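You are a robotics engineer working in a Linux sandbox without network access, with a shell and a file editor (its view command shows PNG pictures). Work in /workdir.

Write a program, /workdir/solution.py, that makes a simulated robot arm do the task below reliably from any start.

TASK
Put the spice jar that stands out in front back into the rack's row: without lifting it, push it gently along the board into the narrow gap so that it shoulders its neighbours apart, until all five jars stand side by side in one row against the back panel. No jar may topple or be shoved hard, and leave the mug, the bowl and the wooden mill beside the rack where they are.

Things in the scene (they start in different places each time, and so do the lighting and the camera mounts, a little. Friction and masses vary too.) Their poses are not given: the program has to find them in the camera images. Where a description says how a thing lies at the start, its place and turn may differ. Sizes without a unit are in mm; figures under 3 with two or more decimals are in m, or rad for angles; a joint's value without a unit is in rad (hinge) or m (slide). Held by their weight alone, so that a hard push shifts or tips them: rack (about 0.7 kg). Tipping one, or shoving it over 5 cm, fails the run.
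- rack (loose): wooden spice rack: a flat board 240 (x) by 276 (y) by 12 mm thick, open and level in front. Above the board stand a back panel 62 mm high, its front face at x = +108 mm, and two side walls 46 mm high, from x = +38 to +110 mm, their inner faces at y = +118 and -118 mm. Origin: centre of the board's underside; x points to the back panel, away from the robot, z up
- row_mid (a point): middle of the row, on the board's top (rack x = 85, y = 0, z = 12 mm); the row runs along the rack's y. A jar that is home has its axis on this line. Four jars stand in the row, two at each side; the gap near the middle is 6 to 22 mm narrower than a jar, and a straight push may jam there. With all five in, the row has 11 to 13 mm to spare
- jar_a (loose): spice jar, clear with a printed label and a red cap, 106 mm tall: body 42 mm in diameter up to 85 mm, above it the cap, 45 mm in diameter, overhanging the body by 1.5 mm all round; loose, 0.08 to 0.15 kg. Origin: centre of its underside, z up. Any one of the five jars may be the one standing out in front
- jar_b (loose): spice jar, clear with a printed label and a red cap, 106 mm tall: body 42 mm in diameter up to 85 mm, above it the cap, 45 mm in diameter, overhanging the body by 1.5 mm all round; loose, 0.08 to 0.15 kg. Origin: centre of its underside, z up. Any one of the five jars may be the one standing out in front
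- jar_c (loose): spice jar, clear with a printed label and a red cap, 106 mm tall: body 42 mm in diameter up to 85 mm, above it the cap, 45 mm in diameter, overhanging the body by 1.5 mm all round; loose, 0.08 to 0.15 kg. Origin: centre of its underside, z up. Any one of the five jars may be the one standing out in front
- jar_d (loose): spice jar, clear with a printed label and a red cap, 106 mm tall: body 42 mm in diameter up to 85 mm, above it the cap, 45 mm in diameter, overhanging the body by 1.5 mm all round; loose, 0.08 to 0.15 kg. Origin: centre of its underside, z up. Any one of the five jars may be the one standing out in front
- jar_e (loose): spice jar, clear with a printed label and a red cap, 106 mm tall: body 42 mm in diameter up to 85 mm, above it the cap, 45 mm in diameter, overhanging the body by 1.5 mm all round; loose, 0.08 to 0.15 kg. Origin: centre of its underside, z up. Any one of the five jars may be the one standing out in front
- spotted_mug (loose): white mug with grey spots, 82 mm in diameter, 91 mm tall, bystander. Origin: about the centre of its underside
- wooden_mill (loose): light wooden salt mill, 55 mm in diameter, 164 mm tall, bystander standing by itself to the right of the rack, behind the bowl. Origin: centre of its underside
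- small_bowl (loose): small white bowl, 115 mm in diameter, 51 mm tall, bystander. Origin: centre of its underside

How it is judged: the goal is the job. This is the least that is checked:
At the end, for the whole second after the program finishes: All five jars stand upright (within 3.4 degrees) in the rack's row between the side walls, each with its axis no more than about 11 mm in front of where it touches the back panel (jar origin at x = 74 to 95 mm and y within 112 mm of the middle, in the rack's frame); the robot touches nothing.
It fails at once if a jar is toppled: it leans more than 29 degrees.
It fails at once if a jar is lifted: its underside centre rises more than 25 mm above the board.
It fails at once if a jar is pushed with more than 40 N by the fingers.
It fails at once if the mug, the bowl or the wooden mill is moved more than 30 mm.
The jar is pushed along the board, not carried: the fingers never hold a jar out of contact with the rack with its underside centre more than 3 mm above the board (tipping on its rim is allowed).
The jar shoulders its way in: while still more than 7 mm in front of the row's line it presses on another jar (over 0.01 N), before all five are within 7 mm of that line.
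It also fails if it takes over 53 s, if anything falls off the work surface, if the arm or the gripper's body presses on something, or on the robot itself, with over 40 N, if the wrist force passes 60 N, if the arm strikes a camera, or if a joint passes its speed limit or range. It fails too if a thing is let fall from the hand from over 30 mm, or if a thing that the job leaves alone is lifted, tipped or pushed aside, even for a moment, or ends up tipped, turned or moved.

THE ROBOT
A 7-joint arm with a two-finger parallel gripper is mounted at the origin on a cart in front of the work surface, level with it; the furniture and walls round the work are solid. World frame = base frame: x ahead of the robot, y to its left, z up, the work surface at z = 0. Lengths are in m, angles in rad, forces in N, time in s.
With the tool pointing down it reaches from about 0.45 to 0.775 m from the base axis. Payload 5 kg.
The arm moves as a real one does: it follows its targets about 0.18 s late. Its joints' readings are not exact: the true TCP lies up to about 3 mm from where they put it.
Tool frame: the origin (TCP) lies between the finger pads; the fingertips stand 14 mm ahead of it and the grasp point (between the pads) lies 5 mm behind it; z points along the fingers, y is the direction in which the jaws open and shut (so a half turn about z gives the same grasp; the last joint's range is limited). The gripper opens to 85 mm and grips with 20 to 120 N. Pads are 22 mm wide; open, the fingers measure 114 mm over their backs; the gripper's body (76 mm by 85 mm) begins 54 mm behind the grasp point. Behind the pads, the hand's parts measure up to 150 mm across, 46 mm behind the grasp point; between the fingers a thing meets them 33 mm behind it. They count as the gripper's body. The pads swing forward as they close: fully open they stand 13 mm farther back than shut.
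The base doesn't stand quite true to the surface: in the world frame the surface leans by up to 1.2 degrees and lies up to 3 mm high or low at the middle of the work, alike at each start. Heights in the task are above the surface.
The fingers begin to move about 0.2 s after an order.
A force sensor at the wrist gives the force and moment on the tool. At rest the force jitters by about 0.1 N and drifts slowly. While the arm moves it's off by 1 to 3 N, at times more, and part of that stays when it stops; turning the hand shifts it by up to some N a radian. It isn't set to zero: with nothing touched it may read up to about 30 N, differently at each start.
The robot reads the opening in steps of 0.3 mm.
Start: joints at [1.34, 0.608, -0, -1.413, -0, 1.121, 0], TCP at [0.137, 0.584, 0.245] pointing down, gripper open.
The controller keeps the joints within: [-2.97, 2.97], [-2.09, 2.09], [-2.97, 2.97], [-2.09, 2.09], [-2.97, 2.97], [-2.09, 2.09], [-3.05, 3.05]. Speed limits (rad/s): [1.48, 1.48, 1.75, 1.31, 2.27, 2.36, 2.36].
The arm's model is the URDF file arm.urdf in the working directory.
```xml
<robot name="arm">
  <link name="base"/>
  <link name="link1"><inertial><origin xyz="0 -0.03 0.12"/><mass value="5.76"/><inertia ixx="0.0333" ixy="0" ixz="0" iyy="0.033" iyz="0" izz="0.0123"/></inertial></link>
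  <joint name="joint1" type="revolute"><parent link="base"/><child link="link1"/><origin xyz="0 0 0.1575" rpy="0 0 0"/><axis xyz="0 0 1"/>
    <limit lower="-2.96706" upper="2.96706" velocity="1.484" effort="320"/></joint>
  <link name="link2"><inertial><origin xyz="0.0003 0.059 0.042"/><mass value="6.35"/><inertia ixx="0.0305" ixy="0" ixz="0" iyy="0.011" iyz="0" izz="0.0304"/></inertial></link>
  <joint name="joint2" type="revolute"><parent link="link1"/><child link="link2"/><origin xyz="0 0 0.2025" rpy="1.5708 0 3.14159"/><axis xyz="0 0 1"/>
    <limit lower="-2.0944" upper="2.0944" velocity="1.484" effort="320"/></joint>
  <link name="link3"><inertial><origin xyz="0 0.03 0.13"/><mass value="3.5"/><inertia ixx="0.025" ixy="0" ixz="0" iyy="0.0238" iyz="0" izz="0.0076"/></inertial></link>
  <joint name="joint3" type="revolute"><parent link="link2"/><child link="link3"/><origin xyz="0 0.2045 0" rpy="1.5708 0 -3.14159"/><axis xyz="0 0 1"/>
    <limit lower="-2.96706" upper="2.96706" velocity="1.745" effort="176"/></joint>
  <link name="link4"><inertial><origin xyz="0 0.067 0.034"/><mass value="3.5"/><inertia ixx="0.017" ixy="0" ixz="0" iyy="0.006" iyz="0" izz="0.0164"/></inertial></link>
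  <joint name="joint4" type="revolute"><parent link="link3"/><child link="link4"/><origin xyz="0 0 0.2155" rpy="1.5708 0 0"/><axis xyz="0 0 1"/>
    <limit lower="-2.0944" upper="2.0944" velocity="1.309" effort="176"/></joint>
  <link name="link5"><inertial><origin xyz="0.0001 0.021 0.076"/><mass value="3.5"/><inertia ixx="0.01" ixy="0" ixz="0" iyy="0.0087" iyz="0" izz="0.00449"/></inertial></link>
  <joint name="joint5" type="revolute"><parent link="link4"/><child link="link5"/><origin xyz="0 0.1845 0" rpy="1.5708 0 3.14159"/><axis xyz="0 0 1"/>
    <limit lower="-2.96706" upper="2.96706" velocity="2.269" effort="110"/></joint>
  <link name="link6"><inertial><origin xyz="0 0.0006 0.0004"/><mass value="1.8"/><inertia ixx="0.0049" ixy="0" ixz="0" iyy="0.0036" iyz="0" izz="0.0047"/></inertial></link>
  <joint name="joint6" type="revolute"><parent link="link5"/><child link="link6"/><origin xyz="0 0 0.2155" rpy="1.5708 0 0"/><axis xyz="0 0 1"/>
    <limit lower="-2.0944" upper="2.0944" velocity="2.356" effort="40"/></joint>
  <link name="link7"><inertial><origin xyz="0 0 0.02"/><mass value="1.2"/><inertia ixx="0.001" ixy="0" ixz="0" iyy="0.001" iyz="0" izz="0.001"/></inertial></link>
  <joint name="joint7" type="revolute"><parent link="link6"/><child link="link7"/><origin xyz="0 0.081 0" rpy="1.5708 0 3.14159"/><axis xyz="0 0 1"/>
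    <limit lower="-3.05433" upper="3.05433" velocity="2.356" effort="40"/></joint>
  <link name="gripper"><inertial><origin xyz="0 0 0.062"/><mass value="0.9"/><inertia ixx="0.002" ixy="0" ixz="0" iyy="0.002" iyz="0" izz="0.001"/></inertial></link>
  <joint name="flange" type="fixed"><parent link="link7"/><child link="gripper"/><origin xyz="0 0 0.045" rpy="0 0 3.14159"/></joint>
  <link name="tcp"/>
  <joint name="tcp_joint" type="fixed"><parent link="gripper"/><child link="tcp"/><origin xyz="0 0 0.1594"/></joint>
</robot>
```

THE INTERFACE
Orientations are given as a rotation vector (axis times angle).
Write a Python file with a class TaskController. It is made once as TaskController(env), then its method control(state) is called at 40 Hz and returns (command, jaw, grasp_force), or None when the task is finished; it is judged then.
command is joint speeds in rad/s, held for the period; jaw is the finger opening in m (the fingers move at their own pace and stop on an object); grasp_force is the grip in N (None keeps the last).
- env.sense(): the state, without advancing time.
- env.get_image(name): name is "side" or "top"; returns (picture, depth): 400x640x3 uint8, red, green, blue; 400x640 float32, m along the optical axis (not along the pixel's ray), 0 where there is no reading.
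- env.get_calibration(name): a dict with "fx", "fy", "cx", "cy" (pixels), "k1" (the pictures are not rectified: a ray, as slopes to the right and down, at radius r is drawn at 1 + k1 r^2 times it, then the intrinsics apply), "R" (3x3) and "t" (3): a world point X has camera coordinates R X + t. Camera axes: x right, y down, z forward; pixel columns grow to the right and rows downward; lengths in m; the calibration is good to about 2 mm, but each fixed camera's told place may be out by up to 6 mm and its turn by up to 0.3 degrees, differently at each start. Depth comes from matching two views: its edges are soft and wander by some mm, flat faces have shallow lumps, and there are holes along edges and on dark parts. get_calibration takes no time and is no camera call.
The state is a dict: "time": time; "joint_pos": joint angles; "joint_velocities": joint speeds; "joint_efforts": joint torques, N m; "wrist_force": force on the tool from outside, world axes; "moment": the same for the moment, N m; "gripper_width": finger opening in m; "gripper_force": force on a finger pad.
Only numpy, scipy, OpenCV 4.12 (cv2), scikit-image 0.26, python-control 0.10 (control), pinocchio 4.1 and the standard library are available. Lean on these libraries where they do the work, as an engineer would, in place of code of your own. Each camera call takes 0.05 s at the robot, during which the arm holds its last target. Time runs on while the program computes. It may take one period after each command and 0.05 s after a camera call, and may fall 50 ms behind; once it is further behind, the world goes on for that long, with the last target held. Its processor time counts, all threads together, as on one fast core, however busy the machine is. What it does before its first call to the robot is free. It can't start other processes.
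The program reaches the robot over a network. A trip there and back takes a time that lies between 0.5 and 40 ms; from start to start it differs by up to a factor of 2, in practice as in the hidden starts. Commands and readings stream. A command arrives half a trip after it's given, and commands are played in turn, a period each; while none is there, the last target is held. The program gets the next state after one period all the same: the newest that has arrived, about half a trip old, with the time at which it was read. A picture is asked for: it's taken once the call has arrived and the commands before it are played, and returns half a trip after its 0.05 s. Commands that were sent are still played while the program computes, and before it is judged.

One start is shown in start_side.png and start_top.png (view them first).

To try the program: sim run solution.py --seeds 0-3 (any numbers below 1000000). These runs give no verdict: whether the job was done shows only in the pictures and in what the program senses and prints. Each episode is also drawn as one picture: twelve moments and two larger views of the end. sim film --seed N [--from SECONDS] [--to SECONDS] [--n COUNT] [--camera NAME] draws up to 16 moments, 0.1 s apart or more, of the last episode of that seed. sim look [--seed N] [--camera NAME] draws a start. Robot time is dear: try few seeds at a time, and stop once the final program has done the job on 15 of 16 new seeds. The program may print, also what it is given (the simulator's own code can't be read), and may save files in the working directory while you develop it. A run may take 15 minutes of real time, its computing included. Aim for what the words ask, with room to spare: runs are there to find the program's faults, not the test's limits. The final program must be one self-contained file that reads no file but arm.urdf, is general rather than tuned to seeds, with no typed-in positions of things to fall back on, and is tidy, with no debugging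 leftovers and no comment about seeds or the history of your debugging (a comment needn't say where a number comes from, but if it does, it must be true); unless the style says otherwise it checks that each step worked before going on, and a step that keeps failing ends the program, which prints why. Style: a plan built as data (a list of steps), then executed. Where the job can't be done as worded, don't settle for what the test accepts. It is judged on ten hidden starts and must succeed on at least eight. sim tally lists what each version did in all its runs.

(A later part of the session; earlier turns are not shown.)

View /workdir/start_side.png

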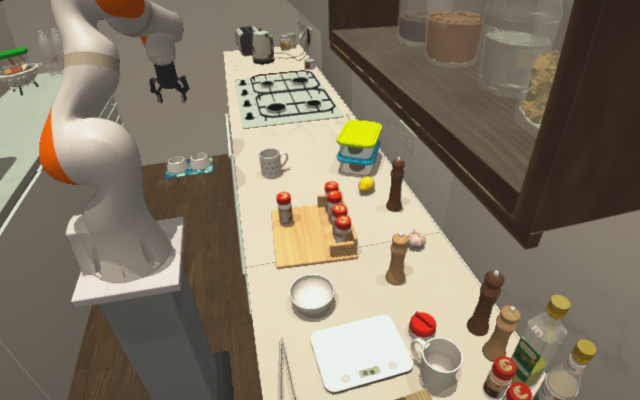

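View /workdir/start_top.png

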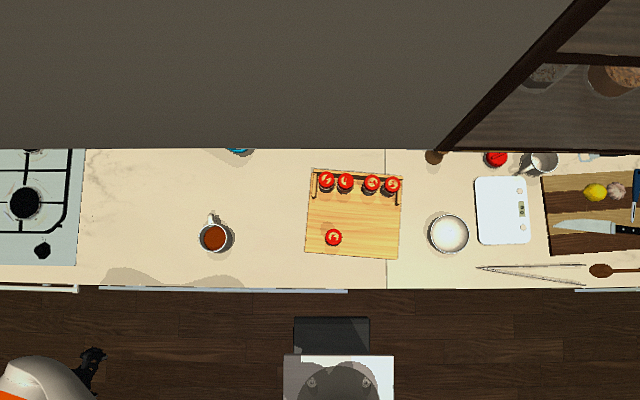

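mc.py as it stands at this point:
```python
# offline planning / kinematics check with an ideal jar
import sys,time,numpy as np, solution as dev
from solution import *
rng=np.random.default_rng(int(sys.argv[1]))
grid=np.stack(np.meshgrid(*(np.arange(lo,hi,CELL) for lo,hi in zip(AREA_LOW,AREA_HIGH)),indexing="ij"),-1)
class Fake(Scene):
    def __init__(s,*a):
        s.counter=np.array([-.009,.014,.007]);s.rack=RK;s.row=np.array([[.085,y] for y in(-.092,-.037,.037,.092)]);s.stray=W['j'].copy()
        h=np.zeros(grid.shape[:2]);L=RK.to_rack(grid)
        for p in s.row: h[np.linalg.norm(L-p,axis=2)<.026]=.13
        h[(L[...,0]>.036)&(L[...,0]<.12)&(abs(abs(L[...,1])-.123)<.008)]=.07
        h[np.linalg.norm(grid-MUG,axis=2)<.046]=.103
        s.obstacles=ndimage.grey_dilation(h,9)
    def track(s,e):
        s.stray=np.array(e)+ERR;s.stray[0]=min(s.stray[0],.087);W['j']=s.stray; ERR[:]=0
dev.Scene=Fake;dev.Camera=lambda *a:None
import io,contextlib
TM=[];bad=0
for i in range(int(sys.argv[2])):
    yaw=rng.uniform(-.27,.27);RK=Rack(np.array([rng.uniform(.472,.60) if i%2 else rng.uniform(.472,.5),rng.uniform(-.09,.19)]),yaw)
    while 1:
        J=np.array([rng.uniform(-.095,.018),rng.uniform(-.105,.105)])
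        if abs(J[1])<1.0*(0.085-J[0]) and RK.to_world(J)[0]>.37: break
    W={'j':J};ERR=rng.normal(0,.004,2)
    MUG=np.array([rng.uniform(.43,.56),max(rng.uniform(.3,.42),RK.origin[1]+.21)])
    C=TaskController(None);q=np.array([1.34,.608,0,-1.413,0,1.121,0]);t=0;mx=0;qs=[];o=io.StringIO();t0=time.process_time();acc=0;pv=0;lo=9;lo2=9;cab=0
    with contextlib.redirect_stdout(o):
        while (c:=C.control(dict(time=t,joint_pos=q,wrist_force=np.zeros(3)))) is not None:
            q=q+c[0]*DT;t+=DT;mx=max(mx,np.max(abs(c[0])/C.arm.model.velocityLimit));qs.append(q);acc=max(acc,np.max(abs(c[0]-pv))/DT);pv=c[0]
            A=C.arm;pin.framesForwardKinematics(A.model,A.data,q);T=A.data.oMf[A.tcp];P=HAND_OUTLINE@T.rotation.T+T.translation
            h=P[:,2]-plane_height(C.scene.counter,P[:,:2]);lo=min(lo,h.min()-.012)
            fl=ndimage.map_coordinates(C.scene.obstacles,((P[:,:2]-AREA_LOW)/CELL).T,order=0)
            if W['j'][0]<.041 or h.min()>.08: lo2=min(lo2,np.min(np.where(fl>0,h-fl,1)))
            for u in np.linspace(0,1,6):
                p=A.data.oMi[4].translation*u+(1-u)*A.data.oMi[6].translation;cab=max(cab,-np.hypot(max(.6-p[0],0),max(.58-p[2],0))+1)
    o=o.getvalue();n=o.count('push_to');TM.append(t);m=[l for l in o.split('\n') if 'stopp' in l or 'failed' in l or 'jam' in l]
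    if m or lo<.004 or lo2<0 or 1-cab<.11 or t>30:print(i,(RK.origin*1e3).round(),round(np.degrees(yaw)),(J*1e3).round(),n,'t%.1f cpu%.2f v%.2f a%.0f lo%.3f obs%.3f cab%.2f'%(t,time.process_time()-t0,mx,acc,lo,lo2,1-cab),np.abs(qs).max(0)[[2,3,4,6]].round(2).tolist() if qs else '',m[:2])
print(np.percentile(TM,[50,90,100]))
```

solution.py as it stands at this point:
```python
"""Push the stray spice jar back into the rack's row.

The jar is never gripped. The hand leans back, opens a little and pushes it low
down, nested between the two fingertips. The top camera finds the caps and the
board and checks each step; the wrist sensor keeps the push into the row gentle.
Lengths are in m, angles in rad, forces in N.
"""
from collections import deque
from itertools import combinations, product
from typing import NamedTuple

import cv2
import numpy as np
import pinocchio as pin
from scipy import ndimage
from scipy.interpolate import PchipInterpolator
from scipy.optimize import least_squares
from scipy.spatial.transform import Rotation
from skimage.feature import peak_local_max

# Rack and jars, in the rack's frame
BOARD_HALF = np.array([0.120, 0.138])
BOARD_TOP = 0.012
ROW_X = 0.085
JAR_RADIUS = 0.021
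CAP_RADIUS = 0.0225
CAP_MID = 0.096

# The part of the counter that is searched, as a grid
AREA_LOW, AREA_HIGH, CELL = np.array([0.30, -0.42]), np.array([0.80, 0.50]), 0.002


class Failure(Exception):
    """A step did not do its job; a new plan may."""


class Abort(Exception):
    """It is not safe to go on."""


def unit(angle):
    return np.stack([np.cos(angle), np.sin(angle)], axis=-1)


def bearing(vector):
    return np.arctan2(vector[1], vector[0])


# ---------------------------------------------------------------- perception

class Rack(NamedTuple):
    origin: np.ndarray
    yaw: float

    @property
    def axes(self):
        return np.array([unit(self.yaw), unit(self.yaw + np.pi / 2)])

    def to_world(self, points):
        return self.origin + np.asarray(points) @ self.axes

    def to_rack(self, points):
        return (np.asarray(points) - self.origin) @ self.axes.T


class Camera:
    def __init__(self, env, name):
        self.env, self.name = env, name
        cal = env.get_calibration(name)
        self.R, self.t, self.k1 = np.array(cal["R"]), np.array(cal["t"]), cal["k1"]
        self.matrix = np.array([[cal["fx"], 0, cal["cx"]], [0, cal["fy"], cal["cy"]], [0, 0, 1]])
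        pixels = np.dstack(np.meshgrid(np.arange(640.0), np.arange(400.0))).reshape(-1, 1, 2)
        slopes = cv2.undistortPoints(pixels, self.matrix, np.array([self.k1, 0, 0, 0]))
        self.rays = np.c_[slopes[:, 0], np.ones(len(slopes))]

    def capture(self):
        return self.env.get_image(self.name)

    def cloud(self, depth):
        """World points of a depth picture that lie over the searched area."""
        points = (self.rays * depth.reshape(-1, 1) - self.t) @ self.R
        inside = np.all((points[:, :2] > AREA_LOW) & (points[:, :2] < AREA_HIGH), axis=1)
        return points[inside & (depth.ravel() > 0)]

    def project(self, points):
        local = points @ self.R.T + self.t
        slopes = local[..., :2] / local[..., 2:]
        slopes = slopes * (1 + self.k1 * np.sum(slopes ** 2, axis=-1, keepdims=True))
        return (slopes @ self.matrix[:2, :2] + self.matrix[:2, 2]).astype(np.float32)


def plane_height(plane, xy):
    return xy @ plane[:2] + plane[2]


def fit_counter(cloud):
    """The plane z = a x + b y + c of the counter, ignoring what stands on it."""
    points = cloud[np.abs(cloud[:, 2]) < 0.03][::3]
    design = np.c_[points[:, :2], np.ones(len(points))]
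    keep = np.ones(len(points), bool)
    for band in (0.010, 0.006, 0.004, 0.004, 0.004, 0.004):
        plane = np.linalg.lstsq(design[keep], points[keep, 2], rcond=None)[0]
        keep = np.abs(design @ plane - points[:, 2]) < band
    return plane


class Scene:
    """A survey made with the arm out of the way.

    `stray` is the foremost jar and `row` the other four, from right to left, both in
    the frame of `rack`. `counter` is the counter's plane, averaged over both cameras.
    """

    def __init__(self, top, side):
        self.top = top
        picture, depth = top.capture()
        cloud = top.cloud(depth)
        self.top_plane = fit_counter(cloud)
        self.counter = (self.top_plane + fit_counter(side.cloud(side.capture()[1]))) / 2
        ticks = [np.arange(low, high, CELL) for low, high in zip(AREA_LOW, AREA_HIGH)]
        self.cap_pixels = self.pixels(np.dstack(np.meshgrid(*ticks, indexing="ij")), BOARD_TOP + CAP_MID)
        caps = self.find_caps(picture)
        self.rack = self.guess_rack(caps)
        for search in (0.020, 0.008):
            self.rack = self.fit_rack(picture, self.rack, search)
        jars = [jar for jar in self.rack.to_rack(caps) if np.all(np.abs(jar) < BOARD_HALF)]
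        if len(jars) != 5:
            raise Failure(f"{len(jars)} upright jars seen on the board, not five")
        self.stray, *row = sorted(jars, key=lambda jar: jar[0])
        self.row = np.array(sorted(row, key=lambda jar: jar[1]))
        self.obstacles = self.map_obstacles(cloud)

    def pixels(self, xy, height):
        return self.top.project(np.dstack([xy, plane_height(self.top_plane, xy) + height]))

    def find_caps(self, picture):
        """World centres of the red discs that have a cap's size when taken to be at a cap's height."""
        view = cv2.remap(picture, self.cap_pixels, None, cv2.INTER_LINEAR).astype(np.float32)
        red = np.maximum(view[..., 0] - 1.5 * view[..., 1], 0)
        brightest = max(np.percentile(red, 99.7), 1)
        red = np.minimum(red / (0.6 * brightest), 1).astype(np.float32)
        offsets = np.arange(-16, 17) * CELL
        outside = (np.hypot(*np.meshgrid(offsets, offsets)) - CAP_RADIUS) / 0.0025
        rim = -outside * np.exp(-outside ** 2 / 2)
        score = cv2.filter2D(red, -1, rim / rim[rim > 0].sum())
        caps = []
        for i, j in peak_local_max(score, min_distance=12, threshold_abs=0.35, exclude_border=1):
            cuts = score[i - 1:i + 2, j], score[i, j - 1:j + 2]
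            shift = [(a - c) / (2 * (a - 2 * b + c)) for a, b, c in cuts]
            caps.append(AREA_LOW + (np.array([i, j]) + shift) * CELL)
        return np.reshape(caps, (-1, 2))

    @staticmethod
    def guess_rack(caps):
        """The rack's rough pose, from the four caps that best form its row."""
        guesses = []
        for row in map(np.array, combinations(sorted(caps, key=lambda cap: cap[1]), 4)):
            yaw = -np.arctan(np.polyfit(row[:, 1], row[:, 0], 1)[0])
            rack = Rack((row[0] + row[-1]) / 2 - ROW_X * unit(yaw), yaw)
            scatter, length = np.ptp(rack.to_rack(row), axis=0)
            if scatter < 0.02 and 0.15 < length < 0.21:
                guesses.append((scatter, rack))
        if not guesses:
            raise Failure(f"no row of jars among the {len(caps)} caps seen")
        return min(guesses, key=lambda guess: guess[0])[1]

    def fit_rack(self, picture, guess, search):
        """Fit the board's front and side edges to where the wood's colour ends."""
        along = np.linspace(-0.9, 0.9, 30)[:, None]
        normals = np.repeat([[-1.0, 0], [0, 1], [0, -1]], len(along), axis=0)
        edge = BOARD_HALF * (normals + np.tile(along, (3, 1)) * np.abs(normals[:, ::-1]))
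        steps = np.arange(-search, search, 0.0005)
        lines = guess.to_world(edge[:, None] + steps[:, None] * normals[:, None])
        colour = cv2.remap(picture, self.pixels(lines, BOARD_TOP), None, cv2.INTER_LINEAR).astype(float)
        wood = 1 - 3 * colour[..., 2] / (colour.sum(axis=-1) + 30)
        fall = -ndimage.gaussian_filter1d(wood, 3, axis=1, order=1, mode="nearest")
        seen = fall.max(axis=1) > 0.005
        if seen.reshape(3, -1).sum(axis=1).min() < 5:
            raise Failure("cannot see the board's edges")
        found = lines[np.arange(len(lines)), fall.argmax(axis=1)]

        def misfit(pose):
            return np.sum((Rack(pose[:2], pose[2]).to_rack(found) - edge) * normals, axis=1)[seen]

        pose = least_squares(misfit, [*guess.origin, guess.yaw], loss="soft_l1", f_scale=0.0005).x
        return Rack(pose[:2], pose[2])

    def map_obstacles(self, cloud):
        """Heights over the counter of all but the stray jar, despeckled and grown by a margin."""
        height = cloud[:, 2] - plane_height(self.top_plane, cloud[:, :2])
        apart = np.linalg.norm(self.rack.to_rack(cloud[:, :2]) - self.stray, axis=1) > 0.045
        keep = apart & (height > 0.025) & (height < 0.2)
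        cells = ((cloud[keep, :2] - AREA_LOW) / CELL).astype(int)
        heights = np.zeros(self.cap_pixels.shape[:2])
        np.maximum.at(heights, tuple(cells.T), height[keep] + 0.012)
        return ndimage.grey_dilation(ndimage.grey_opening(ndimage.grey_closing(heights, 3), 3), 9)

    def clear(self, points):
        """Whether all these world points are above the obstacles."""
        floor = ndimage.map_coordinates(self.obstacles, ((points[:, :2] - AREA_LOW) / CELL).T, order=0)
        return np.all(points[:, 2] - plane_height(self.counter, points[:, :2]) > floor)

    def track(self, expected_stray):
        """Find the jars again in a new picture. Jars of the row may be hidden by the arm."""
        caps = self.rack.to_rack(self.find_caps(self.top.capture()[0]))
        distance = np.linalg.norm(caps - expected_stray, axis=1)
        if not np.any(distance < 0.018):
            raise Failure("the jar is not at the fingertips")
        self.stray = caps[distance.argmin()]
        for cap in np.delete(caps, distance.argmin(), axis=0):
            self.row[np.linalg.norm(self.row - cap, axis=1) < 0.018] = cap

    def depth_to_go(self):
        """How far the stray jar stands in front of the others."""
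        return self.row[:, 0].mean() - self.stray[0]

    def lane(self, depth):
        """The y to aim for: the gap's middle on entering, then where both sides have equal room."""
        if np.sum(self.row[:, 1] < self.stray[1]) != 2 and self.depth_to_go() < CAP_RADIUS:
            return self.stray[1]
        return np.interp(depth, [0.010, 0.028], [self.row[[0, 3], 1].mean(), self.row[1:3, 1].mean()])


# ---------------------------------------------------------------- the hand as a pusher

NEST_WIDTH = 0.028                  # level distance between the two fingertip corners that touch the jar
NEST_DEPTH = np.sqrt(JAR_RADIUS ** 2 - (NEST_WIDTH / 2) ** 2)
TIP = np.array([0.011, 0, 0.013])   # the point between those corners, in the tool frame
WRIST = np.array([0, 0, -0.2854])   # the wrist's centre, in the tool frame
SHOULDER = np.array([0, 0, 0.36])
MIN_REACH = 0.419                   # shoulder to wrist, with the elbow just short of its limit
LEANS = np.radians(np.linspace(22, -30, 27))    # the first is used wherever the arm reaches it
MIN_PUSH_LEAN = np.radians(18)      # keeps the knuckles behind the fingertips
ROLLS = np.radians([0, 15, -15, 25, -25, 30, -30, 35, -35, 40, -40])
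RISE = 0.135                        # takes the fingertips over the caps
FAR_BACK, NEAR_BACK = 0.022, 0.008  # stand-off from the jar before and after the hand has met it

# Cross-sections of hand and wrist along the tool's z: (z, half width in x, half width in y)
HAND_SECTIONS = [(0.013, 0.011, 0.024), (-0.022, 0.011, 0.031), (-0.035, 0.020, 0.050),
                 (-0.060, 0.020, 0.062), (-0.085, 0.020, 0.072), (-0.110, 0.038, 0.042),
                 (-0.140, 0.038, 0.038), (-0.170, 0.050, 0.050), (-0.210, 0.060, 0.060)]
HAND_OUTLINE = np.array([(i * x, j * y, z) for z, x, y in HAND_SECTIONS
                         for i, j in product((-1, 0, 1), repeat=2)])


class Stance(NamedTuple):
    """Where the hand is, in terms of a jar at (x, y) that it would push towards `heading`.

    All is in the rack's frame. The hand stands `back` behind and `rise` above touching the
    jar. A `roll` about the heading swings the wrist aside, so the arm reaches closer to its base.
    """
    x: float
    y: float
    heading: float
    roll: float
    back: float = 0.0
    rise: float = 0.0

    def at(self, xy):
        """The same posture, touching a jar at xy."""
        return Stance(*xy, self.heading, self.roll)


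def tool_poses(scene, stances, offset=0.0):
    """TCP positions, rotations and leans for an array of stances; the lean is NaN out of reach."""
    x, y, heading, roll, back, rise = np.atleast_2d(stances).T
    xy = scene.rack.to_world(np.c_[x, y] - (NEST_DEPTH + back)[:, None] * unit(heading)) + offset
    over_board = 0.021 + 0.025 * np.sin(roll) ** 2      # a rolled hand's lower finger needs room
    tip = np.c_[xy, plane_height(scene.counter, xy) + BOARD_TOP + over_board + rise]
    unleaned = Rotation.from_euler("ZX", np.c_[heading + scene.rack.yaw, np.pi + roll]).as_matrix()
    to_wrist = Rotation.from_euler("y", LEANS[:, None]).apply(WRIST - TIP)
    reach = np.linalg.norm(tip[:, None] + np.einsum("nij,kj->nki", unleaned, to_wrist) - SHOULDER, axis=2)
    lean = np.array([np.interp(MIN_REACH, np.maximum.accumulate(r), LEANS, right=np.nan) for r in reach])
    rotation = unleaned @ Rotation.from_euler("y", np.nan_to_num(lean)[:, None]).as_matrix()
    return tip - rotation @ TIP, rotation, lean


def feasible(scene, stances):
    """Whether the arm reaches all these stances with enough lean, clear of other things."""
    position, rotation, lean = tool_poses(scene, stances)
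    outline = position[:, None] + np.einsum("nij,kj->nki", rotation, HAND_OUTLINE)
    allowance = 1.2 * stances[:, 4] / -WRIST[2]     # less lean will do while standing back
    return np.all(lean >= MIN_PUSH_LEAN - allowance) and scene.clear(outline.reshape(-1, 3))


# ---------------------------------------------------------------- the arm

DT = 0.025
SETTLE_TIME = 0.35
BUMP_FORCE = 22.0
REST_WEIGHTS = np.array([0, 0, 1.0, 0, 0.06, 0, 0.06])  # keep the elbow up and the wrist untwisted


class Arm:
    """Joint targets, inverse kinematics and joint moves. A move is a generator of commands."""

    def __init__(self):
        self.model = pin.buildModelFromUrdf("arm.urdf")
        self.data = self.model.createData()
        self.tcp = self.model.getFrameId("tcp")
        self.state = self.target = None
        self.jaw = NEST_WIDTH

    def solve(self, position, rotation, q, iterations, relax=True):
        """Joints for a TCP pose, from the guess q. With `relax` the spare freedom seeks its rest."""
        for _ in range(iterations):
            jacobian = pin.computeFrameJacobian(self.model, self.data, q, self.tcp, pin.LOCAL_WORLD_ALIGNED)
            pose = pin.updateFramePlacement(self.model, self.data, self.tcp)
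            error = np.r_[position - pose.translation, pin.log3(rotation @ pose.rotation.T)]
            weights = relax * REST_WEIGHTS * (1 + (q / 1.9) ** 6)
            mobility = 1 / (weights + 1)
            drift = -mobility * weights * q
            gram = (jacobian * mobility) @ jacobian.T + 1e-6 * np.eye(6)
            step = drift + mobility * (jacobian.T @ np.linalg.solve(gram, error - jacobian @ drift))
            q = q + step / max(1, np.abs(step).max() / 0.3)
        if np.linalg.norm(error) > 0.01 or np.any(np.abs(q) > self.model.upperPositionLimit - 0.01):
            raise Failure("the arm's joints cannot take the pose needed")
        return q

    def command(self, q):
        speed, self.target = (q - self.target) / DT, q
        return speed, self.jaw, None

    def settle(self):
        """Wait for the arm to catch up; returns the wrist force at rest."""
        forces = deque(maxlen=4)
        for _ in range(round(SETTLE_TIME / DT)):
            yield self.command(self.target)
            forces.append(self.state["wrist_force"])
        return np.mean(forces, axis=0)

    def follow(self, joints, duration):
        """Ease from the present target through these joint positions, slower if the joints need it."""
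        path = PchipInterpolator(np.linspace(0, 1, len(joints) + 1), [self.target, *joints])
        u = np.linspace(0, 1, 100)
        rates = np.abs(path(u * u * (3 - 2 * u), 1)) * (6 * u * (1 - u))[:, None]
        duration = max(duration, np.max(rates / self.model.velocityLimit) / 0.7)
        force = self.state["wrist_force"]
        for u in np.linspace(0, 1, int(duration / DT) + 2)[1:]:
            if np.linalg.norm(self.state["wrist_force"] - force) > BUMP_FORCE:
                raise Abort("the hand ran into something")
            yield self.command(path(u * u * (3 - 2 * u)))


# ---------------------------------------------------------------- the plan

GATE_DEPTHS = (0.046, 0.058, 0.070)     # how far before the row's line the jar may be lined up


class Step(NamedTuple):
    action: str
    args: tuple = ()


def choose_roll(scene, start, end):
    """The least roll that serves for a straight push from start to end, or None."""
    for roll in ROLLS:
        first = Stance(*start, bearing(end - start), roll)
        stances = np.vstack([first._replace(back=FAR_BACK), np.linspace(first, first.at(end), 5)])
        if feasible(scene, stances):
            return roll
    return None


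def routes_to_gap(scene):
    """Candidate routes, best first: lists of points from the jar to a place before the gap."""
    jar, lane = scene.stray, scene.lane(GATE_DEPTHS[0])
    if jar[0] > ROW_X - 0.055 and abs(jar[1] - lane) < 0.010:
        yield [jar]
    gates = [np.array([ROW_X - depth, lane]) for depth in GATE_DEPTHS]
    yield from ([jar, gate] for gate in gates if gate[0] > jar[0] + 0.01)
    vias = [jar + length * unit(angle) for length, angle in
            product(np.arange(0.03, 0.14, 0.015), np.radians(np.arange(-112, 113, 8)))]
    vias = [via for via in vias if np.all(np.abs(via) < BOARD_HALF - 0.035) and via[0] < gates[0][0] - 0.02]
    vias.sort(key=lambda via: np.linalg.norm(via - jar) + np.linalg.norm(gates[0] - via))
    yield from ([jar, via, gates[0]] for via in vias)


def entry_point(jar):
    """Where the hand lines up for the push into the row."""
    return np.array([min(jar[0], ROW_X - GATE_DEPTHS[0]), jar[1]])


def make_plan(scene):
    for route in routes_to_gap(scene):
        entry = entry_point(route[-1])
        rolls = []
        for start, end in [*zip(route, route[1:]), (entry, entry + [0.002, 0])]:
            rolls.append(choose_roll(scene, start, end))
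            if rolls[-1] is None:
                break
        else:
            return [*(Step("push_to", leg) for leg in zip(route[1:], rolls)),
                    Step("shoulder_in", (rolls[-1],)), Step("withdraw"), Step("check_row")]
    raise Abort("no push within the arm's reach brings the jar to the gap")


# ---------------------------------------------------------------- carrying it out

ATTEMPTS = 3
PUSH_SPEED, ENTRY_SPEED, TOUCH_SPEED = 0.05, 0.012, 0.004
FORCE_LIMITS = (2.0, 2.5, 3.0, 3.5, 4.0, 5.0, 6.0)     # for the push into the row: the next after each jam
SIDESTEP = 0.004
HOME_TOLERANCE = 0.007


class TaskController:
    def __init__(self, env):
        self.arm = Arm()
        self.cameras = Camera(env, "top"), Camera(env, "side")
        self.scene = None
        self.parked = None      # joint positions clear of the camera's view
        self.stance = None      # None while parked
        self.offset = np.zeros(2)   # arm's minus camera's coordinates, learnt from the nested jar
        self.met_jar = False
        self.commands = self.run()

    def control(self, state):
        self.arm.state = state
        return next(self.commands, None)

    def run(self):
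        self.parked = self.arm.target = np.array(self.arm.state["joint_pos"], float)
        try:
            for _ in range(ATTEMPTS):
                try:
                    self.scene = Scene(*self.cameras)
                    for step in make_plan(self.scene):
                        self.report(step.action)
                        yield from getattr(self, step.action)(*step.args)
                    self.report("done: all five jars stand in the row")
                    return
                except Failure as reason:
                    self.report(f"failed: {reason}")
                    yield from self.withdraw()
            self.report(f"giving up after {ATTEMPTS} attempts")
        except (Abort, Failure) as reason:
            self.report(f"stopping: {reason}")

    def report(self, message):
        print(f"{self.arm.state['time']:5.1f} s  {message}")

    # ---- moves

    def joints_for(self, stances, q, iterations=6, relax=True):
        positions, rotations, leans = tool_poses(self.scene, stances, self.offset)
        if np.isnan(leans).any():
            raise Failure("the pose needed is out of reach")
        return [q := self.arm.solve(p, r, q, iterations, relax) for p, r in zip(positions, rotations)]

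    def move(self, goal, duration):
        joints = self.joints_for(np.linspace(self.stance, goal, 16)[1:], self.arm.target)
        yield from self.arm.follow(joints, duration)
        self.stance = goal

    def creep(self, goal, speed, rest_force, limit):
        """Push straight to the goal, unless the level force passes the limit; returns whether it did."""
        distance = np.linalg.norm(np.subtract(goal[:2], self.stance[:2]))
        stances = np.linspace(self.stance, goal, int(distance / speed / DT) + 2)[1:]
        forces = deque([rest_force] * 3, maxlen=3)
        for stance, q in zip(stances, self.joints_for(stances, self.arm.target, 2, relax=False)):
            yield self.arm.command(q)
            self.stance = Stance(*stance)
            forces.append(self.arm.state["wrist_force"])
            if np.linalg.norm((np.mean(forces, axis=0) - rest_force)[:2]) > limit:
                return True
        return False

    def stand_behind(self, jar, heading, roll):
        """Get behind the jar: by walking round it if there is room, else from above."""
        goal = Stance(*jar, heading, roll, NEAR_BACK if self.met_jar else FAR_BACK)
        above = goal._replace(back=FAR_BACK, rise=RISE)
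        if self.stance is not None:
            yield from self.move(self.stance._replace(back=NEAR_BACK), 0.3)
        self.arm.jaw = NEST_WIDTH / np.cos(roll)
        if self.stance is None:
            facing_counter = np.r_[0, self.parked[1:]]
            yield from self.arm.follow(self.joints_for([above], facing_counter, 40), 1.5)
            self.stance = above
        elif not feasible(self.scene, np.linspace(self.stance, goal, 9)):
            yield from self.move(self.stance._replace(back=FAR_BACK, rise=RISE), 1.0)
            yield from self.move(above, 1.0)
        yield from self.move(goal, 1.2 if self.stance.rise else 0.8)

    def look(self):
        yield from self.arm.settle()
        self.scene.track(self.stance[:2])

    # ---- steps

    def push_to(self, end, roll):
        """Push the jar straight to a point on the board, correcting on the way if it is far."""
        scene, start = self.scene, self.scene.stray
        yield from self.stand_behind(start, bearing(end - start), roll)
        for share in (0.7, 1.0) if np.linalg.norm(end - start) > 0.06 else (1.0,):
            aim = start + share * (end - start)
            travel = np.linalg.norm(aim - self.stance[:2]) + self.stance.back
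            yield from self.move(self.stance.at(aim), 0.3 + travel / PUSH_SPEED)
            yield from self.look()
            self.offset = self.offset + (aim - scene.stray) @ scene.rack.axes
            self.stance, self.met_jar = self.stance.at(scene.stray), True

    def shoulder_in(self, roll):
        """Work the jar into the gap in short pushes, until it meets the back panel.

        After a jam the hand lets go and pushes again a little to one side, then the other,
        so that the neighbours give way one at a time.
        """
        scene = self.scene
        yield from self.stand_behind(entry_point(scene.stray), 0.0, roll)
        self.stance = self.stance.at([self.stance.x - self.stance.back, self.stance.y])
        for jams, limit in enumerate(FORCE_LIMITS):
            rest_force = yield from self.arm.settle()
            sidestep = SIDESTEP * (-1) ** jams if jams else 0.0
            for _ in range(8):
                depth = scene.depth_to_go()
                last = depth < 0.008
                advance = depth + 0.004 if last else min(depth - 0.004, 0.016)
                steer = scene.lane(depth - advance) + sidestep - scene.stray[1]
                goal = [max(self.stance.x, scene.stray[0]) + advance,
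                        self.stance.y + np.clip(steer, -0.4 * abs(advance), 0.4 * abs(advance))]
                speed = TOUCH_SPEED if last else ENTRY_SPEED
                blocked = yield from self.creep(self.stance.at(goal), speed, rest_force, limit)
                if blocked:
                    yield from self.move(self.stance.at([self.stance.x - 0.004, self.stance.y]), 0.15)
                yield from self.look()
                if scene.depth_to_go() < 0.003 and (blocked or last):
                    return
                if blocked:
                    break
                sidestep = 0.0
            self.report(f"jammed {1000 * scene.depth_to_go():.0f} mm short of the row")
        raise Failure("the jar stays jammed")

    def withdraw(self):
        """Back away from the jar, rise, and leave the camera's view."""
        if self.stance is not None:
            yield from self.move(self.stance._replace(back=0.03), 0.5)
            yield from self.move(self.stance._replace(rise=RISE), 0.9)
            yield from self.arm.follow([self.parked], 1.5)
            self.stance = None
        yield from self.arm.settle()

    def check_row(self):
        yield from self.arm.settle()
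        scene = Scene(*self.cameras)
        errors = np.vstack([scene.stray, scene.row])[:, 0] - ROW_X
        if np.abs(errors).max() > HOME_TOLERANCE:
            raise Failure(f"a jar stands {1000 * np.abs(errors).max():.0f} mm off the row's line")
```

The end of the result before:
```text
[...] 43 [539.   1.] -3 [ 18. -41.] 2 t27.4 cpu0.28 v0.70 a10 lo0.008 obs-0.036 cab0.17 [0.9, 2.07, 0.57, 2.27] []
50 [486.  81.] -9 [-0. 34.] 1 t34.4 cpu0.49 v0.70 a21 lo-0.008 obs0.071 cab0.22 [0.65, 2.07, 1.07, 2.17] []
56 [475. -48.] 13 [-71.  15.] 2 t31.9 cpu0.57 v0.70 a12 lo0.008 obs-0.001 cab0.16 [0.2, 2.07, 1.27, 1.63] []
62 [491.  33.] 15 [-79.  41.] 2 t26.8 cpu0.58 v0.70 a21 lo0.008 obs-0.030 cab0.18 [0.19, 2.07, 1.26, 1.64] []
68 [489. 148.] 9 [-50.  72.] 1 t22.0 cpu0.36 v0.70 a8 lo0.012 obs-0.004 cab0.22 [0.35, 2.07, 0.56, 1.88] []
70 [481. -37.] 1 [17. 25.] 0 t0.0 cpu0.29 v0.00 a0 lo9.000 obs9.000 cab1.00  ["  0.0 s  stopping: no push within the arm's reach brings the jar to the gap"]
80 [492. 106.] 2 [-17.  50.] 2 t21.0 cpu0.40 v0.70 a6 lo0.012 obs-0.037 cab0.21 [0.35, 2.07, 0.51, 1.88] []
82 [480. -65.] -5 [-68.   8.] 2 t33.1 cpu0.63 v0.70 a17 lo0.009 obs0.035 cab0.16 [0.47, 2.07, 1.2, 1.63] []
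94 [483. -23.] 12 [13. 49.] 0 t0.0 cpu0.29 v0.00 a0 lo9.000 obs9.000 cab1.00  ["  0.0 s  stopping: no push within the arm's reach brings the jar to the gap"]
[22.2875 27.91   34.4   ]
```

```bash
cd /workdir; python - <<'E'
s=open('solution.py').read()
def rep(a,b):
    global s
    assert s.count(a)==1,a
    s=s.replace(a,b)
rep('''iterations, relax=True):
        """Joints for a TCP pose, from the guess q. With `relax` the spare freedom seeks its rest."""''','''iterations, relax):
        """Joints for a TCP pose, from the guess q.

        The spare freedom seeks its rest by at most `relax` per joint and iteration.
        """''')
rep("weights = relax * REST_WEIGHTS * (1 + (q / 1.9) ** 6)","weights = REST_WEIGHTS * (1 + (q / 2.0) ** 6)")
rep("            drift = -mobility * weights * q\n","")
rep("""            step = drift + mobility * (jacobian.T @ np.linalg.solve(gram, error - jacobian @ drift))
            q = q + step / max(1, np.abs(step).max() / 0.3)
""","""            inverse = (jacobian * mobility).T @ np.linalg.inv(gram)
            drift = (inverse @ jacobian - np.eye(7)) @ (mobility * weights * q)
            q = q + limited(inverse @ error, 0.3) + limited(drift, relax)
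""")
rep('''# ---------------------------------------------------------------- perception
''','''def limited(vector, bound):
    """The vector, scaled down until no entry exceeds the bound."""
    largest = np.abs(vector).max()
    return vector * (bound / largest) if largest > bound else vector


# ---------------------------------------------------------------- perception
''')
rep("def joints_for(self, stances, q, iterations=6, relax=True):","def joints_for(self, stances, q, iterations=6, relax=0.015):")
rep("2, relax=False","2, relax=0.0")
rep("facing_counter, 40)","facing_counter, 60, relax=0.1)")
rep('''def choose_roll(scene, start, end):
    """The least roll that serves for a straight push from start to end, or None."""
    for roll in ROLLS:
        first = Stance(*start, bearing(end - start), roll)
        stances = np.vstack([first._replace(back=FAR_BACK), np.linspace(first, first.at(end), 5)])
        if feasible(scene, stances):
            return roll
    return None
''','''def choose_posture(scene, start, end, skews):
    """The mildest (roll, skew) that serves for a straight push from start to end, or None."""
    for skew, roll in product(skews, ROLLS):
        first = Stance(*start, bearing(end - start) + skew, roll)
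        stances = np.vstack([first._replace(back=FAR_BACK), np.linspace(first, first.at(end), 5)])
        if feasible(scene, stances):
            return roll, skew
    return None
''')
a=s.index("def make_plan");b=s.index('    raise Abort("no push')
s=s[:a]+'''def make_plan(scene):
    """The steps for the best route that the hand can follow; it is skewed only as a last resort."""
    for skews, route in product(([0.0], [0.0, SKEW, -SKEW]), routes_to_gap(scene)):
        entry = entry_point(route[-1])
        postures = []
        for start, end in [*zip(route, route[1:]), (entry, entry + [0.002, 0])]:
            postures.append(choose_posture(scene, start, end, skews))
            if postures[-1] is None:
                break
        else:
            pushes = [Step("push_to", (end, *posture)) for end, posture in zip(route[1:], postures)]
            return [*pushes, Step("shoulder_in", postures[-1]), Step("withdraw"), Step("check_row")]
'''+s[b:]
rep("may be lined up\n","may be lined up\nSKEW = np.radians(20)                   # how far the hand may face aside and still keep the jar nested\n")
rep("def push_to(self, end, roll):","def push_to(self, end, roll, skew):")
rep("""        yield from self.stand_behind(start, bearing(end - start), roll)
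""","""        yield from self.stand_behind(start, bearing(end - start) + skew, roll)
        yield from self.move(self.stance.at(start), 0.6)
""")
rep("np.linalg.norm(aim - self.stance[:2]) + self.stance.back","np.linalg.norm(aim - self.stance[:2])")
rep("def shoulder_in(self, roll):","def shoulder_in(self, roll, skew):")
rep("""entry_point(scene.stray), 0.0, roll)
        self.stance = self.stance.at([self.stance.x - self.stance.back, self.stance.y])
""","""entry_point(scene.stray), skew, roll)
        yield from self.move(self.stance._replace(back=0.003), 0.4)
        self.stance = self.stance.at(self.stance[:2] - self.stance.back * unit(skew))
""")
rep("via[0] < gates[0][0] - 0.02]","via[0] < gates[0][0] - 0.015]")
open('solution.py','w').write(s)
s=open('mc.py').read()
rep("s.obstacles=ndi","s.raw=h;s.obstacles=ndi")
rep("C.scene.obstacles,((P[:,:2]-AREA_LOW)","C.scene.raw,((P[:,:2]-C.offset-AREA_LOW)")
rep("if m or","if 0 or m or")
rep("m[:2])","m[:2],[np.degrees(a.args[-2:]).round().tolist() for a in PL[:-2]])")
rep("dev.Scene=Fake;","PL=[];mp=dev.make_plan\ndef mp2(s):\n    PL[:]=[];PL[:]=mp(s);return PL\ndev.make_plan=mp2;dev.Scene=Fake;")
rep("t>30:","t>33 or any(a.args[-1] for a in PL[:-2]):")
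open('mc.py','w').write(s)
E
for s in 0 1 2; do OMP_NUM_THREADS=1 python mc.py $s 100 > mc$s.txt 2>&1 & done; wait; cat mc?.txt
```

```text
26 [483.   1.] 10 [17. 59.] 0 t0.0 cpu0.77 v0.00 a0 lo9.000 obs9.000 cab1.00  ["  0.0 s  stopping: no push within the arm's reach brings the jar to the gap"] []
35 [475. -44.] 0 [ 5. 61.] 2 t27.1 cpu0.82 v0.70 a8 lo0.008 obs0.057 cab0.17 [0.37, 2.07, 1.36, 1.66] [] [[0.0, 20.0], [-15.0, 20.0], [25.0, 0.0]]
44 [500. 144.] 2 [-7. 82.] 1 t19.7 cpu0.81 v0.69 a20 lo0.008 obs0.066 cab0.22 [0.53, 2.07, 0.88, 1.99] [] [[15.0, 20.0], [0.0, 0.0]]
[21.9875 26.92   31.55  ]
18 [481.  21.] 1 [ 11. -63.] 0 t0.0 cpu1.20 v0.00 a0 lo9.000 obs9.000 cab1.00  ["  0.0 s  stopping: no push within the arm's reach brings the jar to the gap"] []
22 [483. 132.] 2 [-27.  76.] 1 t51.5 cpu0.66 v0.74 a23 lo0.008 obs0.073 cab0.25 [0.63, 2.07, 1.15, 2.25] [] [[15.0, 0.0], [-15.0, 0.0]]
31 [476. 136.] 4 [-6. 87.] 0 t0.0 cpu1.48 v0.00 a0 lo9.000 obs9.000 cab1.00  ["  0.0 s  stopping: no push within the arm's reach brings the jar to the gap"] []
32 [499.  91.] -13 [ 12. -32.] 0 t0.0 cpu1.43 v0.00 a0 lo9.000 obs9.000 cab1.00  ["  0.0 s  stopping: no push within the arm's reach brings the jar to the gap"] []
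36 [480.  71.] -13 [ -4. -49.] 2 t25.4 cpu1.16 v0.70 a11 lo0.007 obs0.024 cab0.17 [0.17, 2.07, 1.08, 1.62] [] [[25.0, -20.0], [-25.0, -20.0], [-15.0, 0.0]]
54 [494. 170.] 2 [  4. -77.] 2 t21.8 cpu0.94 v0.69 a21 lo0.012 obs0.028 cab0.19 [0.39, 2.07, 0.54, 1.46] [] [[0.0, -20.0], [0.0, -20.0], [0.0, 0.0]]
58 [481.  80.] 6 [-13. -78.] 2 t27.3 cpu0.51 v0.70 a19 lo0.008 obs-0.021 cab0.15 [0.64, 2.07, 1.41, 2.45] [] [[-15.0, 0.0], [15.0, 0.0], [-15.0, 0.0]]
60 [478. -64.] 0 [ 8. 54.] 2 t24.9 cpu0.57 v0.70 a16 lo0.008 obs0.029 cab0.17 [0.38, 2.07, 1.33, 1.64] [] [[0.0, 20.0], [-15.0, 20.0], [15.0, 0.0]]
64 [499. 115.] 4 [-1. 83.] 1 t58.7 cpu0.54 v0.70 a17 lo0.007 obs0.064 cab0.22 [0.89, 2.07, 1.52, 2.4] [] [[25.0, 0.0], [0.0, 0.0]]
80 [492. -38.] 8 [-2. 63.] 1 t25.6 cpu0.57 v0.70 a8 lo0.009 obs0.035 cab0.17 [0.38, 2.07, 1.12, 1.53] [] [[0.0, 20.0], [15.0, 0.0]]
84 [476. 182.] -13 [  8. -74.] 0 t0.0 cpu0.74 v0.00 a0 lo9.000 obs9.000 cab1.00  ["  0.0 s  stopping: no push within the arm's reach brings the jar to the gap"] []
85 [473.   2.] -15 [10. 61.] 2 t24.2 cpu0.35 v0.70 a20 lo0.007 obs-0.003 cab0.21 [0.82, 2.07, 1.17, 2.49] [] [[25.0, 0.0], [0.0, 0.0], [-15.0, 0.0]]
92 [480. -78.] -10 [-83.   4.] 2 t33.1 cpu0.47 v0.70 a8 lo0.008 obs0.099 cab0.16 [0.12, 2.07, 1.48, 1.64] [] [[40.0, 0.0], [-40.0, 0.0], [25.0, 0.0]]
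97 [487. -55.] 5 [15. 67.] 0 t0.0 cpu1.10 v0.00 a0 lo9.000 obs9.000 cab1.00  ["  0.0 s  stopping: no push within the arm's reach brings the jar to the gap"] []
[22.3625 28.6275 58.675 ]
26 [490. -29.] -5 [11. 25.] 2 t39.0 cpu0.60 v0.70 a25 lo0.008 obs0.072 cab0.18 [0.61, 2.07, 1.25, 2.23] [] [[15.0, 0.0], [15.0, 0.0], [15.0, 0.0]]
50 [486.  81.] -9 [-0. 34.] 1 t34.6 cpu0.62 v0.70 a23 lo-0.008 obs0.075 cab0.22 [0.65, 2.07, 1.08, 2.2] [] [[15.0, 0.0], [-15.0, 0.0]]
70 [481. -37.] 1 [17. 25.] 1 t21.9 cpu0.49 v0.70 a12 lo0.008 obs0.039 cab0.18 [0.37, 2.07, 1.39, 1.63] [] [[-15.0, 20.0], [15.0, 0.0]]
82 [480. -65.] -5 [-68.   8.] 2 t33.5 cpu0.42 v0.70 a15 lo0.009 obs0.077 cab0.16 [0.46, 2.07, 1.21, 1.64] [] [[40.0, 0.0], [-40.0, 0.0], [15.0, 0.0]]
94 [483. -23.] 12 [13. 49.] 0 t0.0 cpu1.30 v0.00 a0 lo9.000 obs9.000 cab1.00  ["  0.0 s  stopping: no push within the arm's reach brings the jar to the gap"] []
[22.35   28.2575 39.    ]
```

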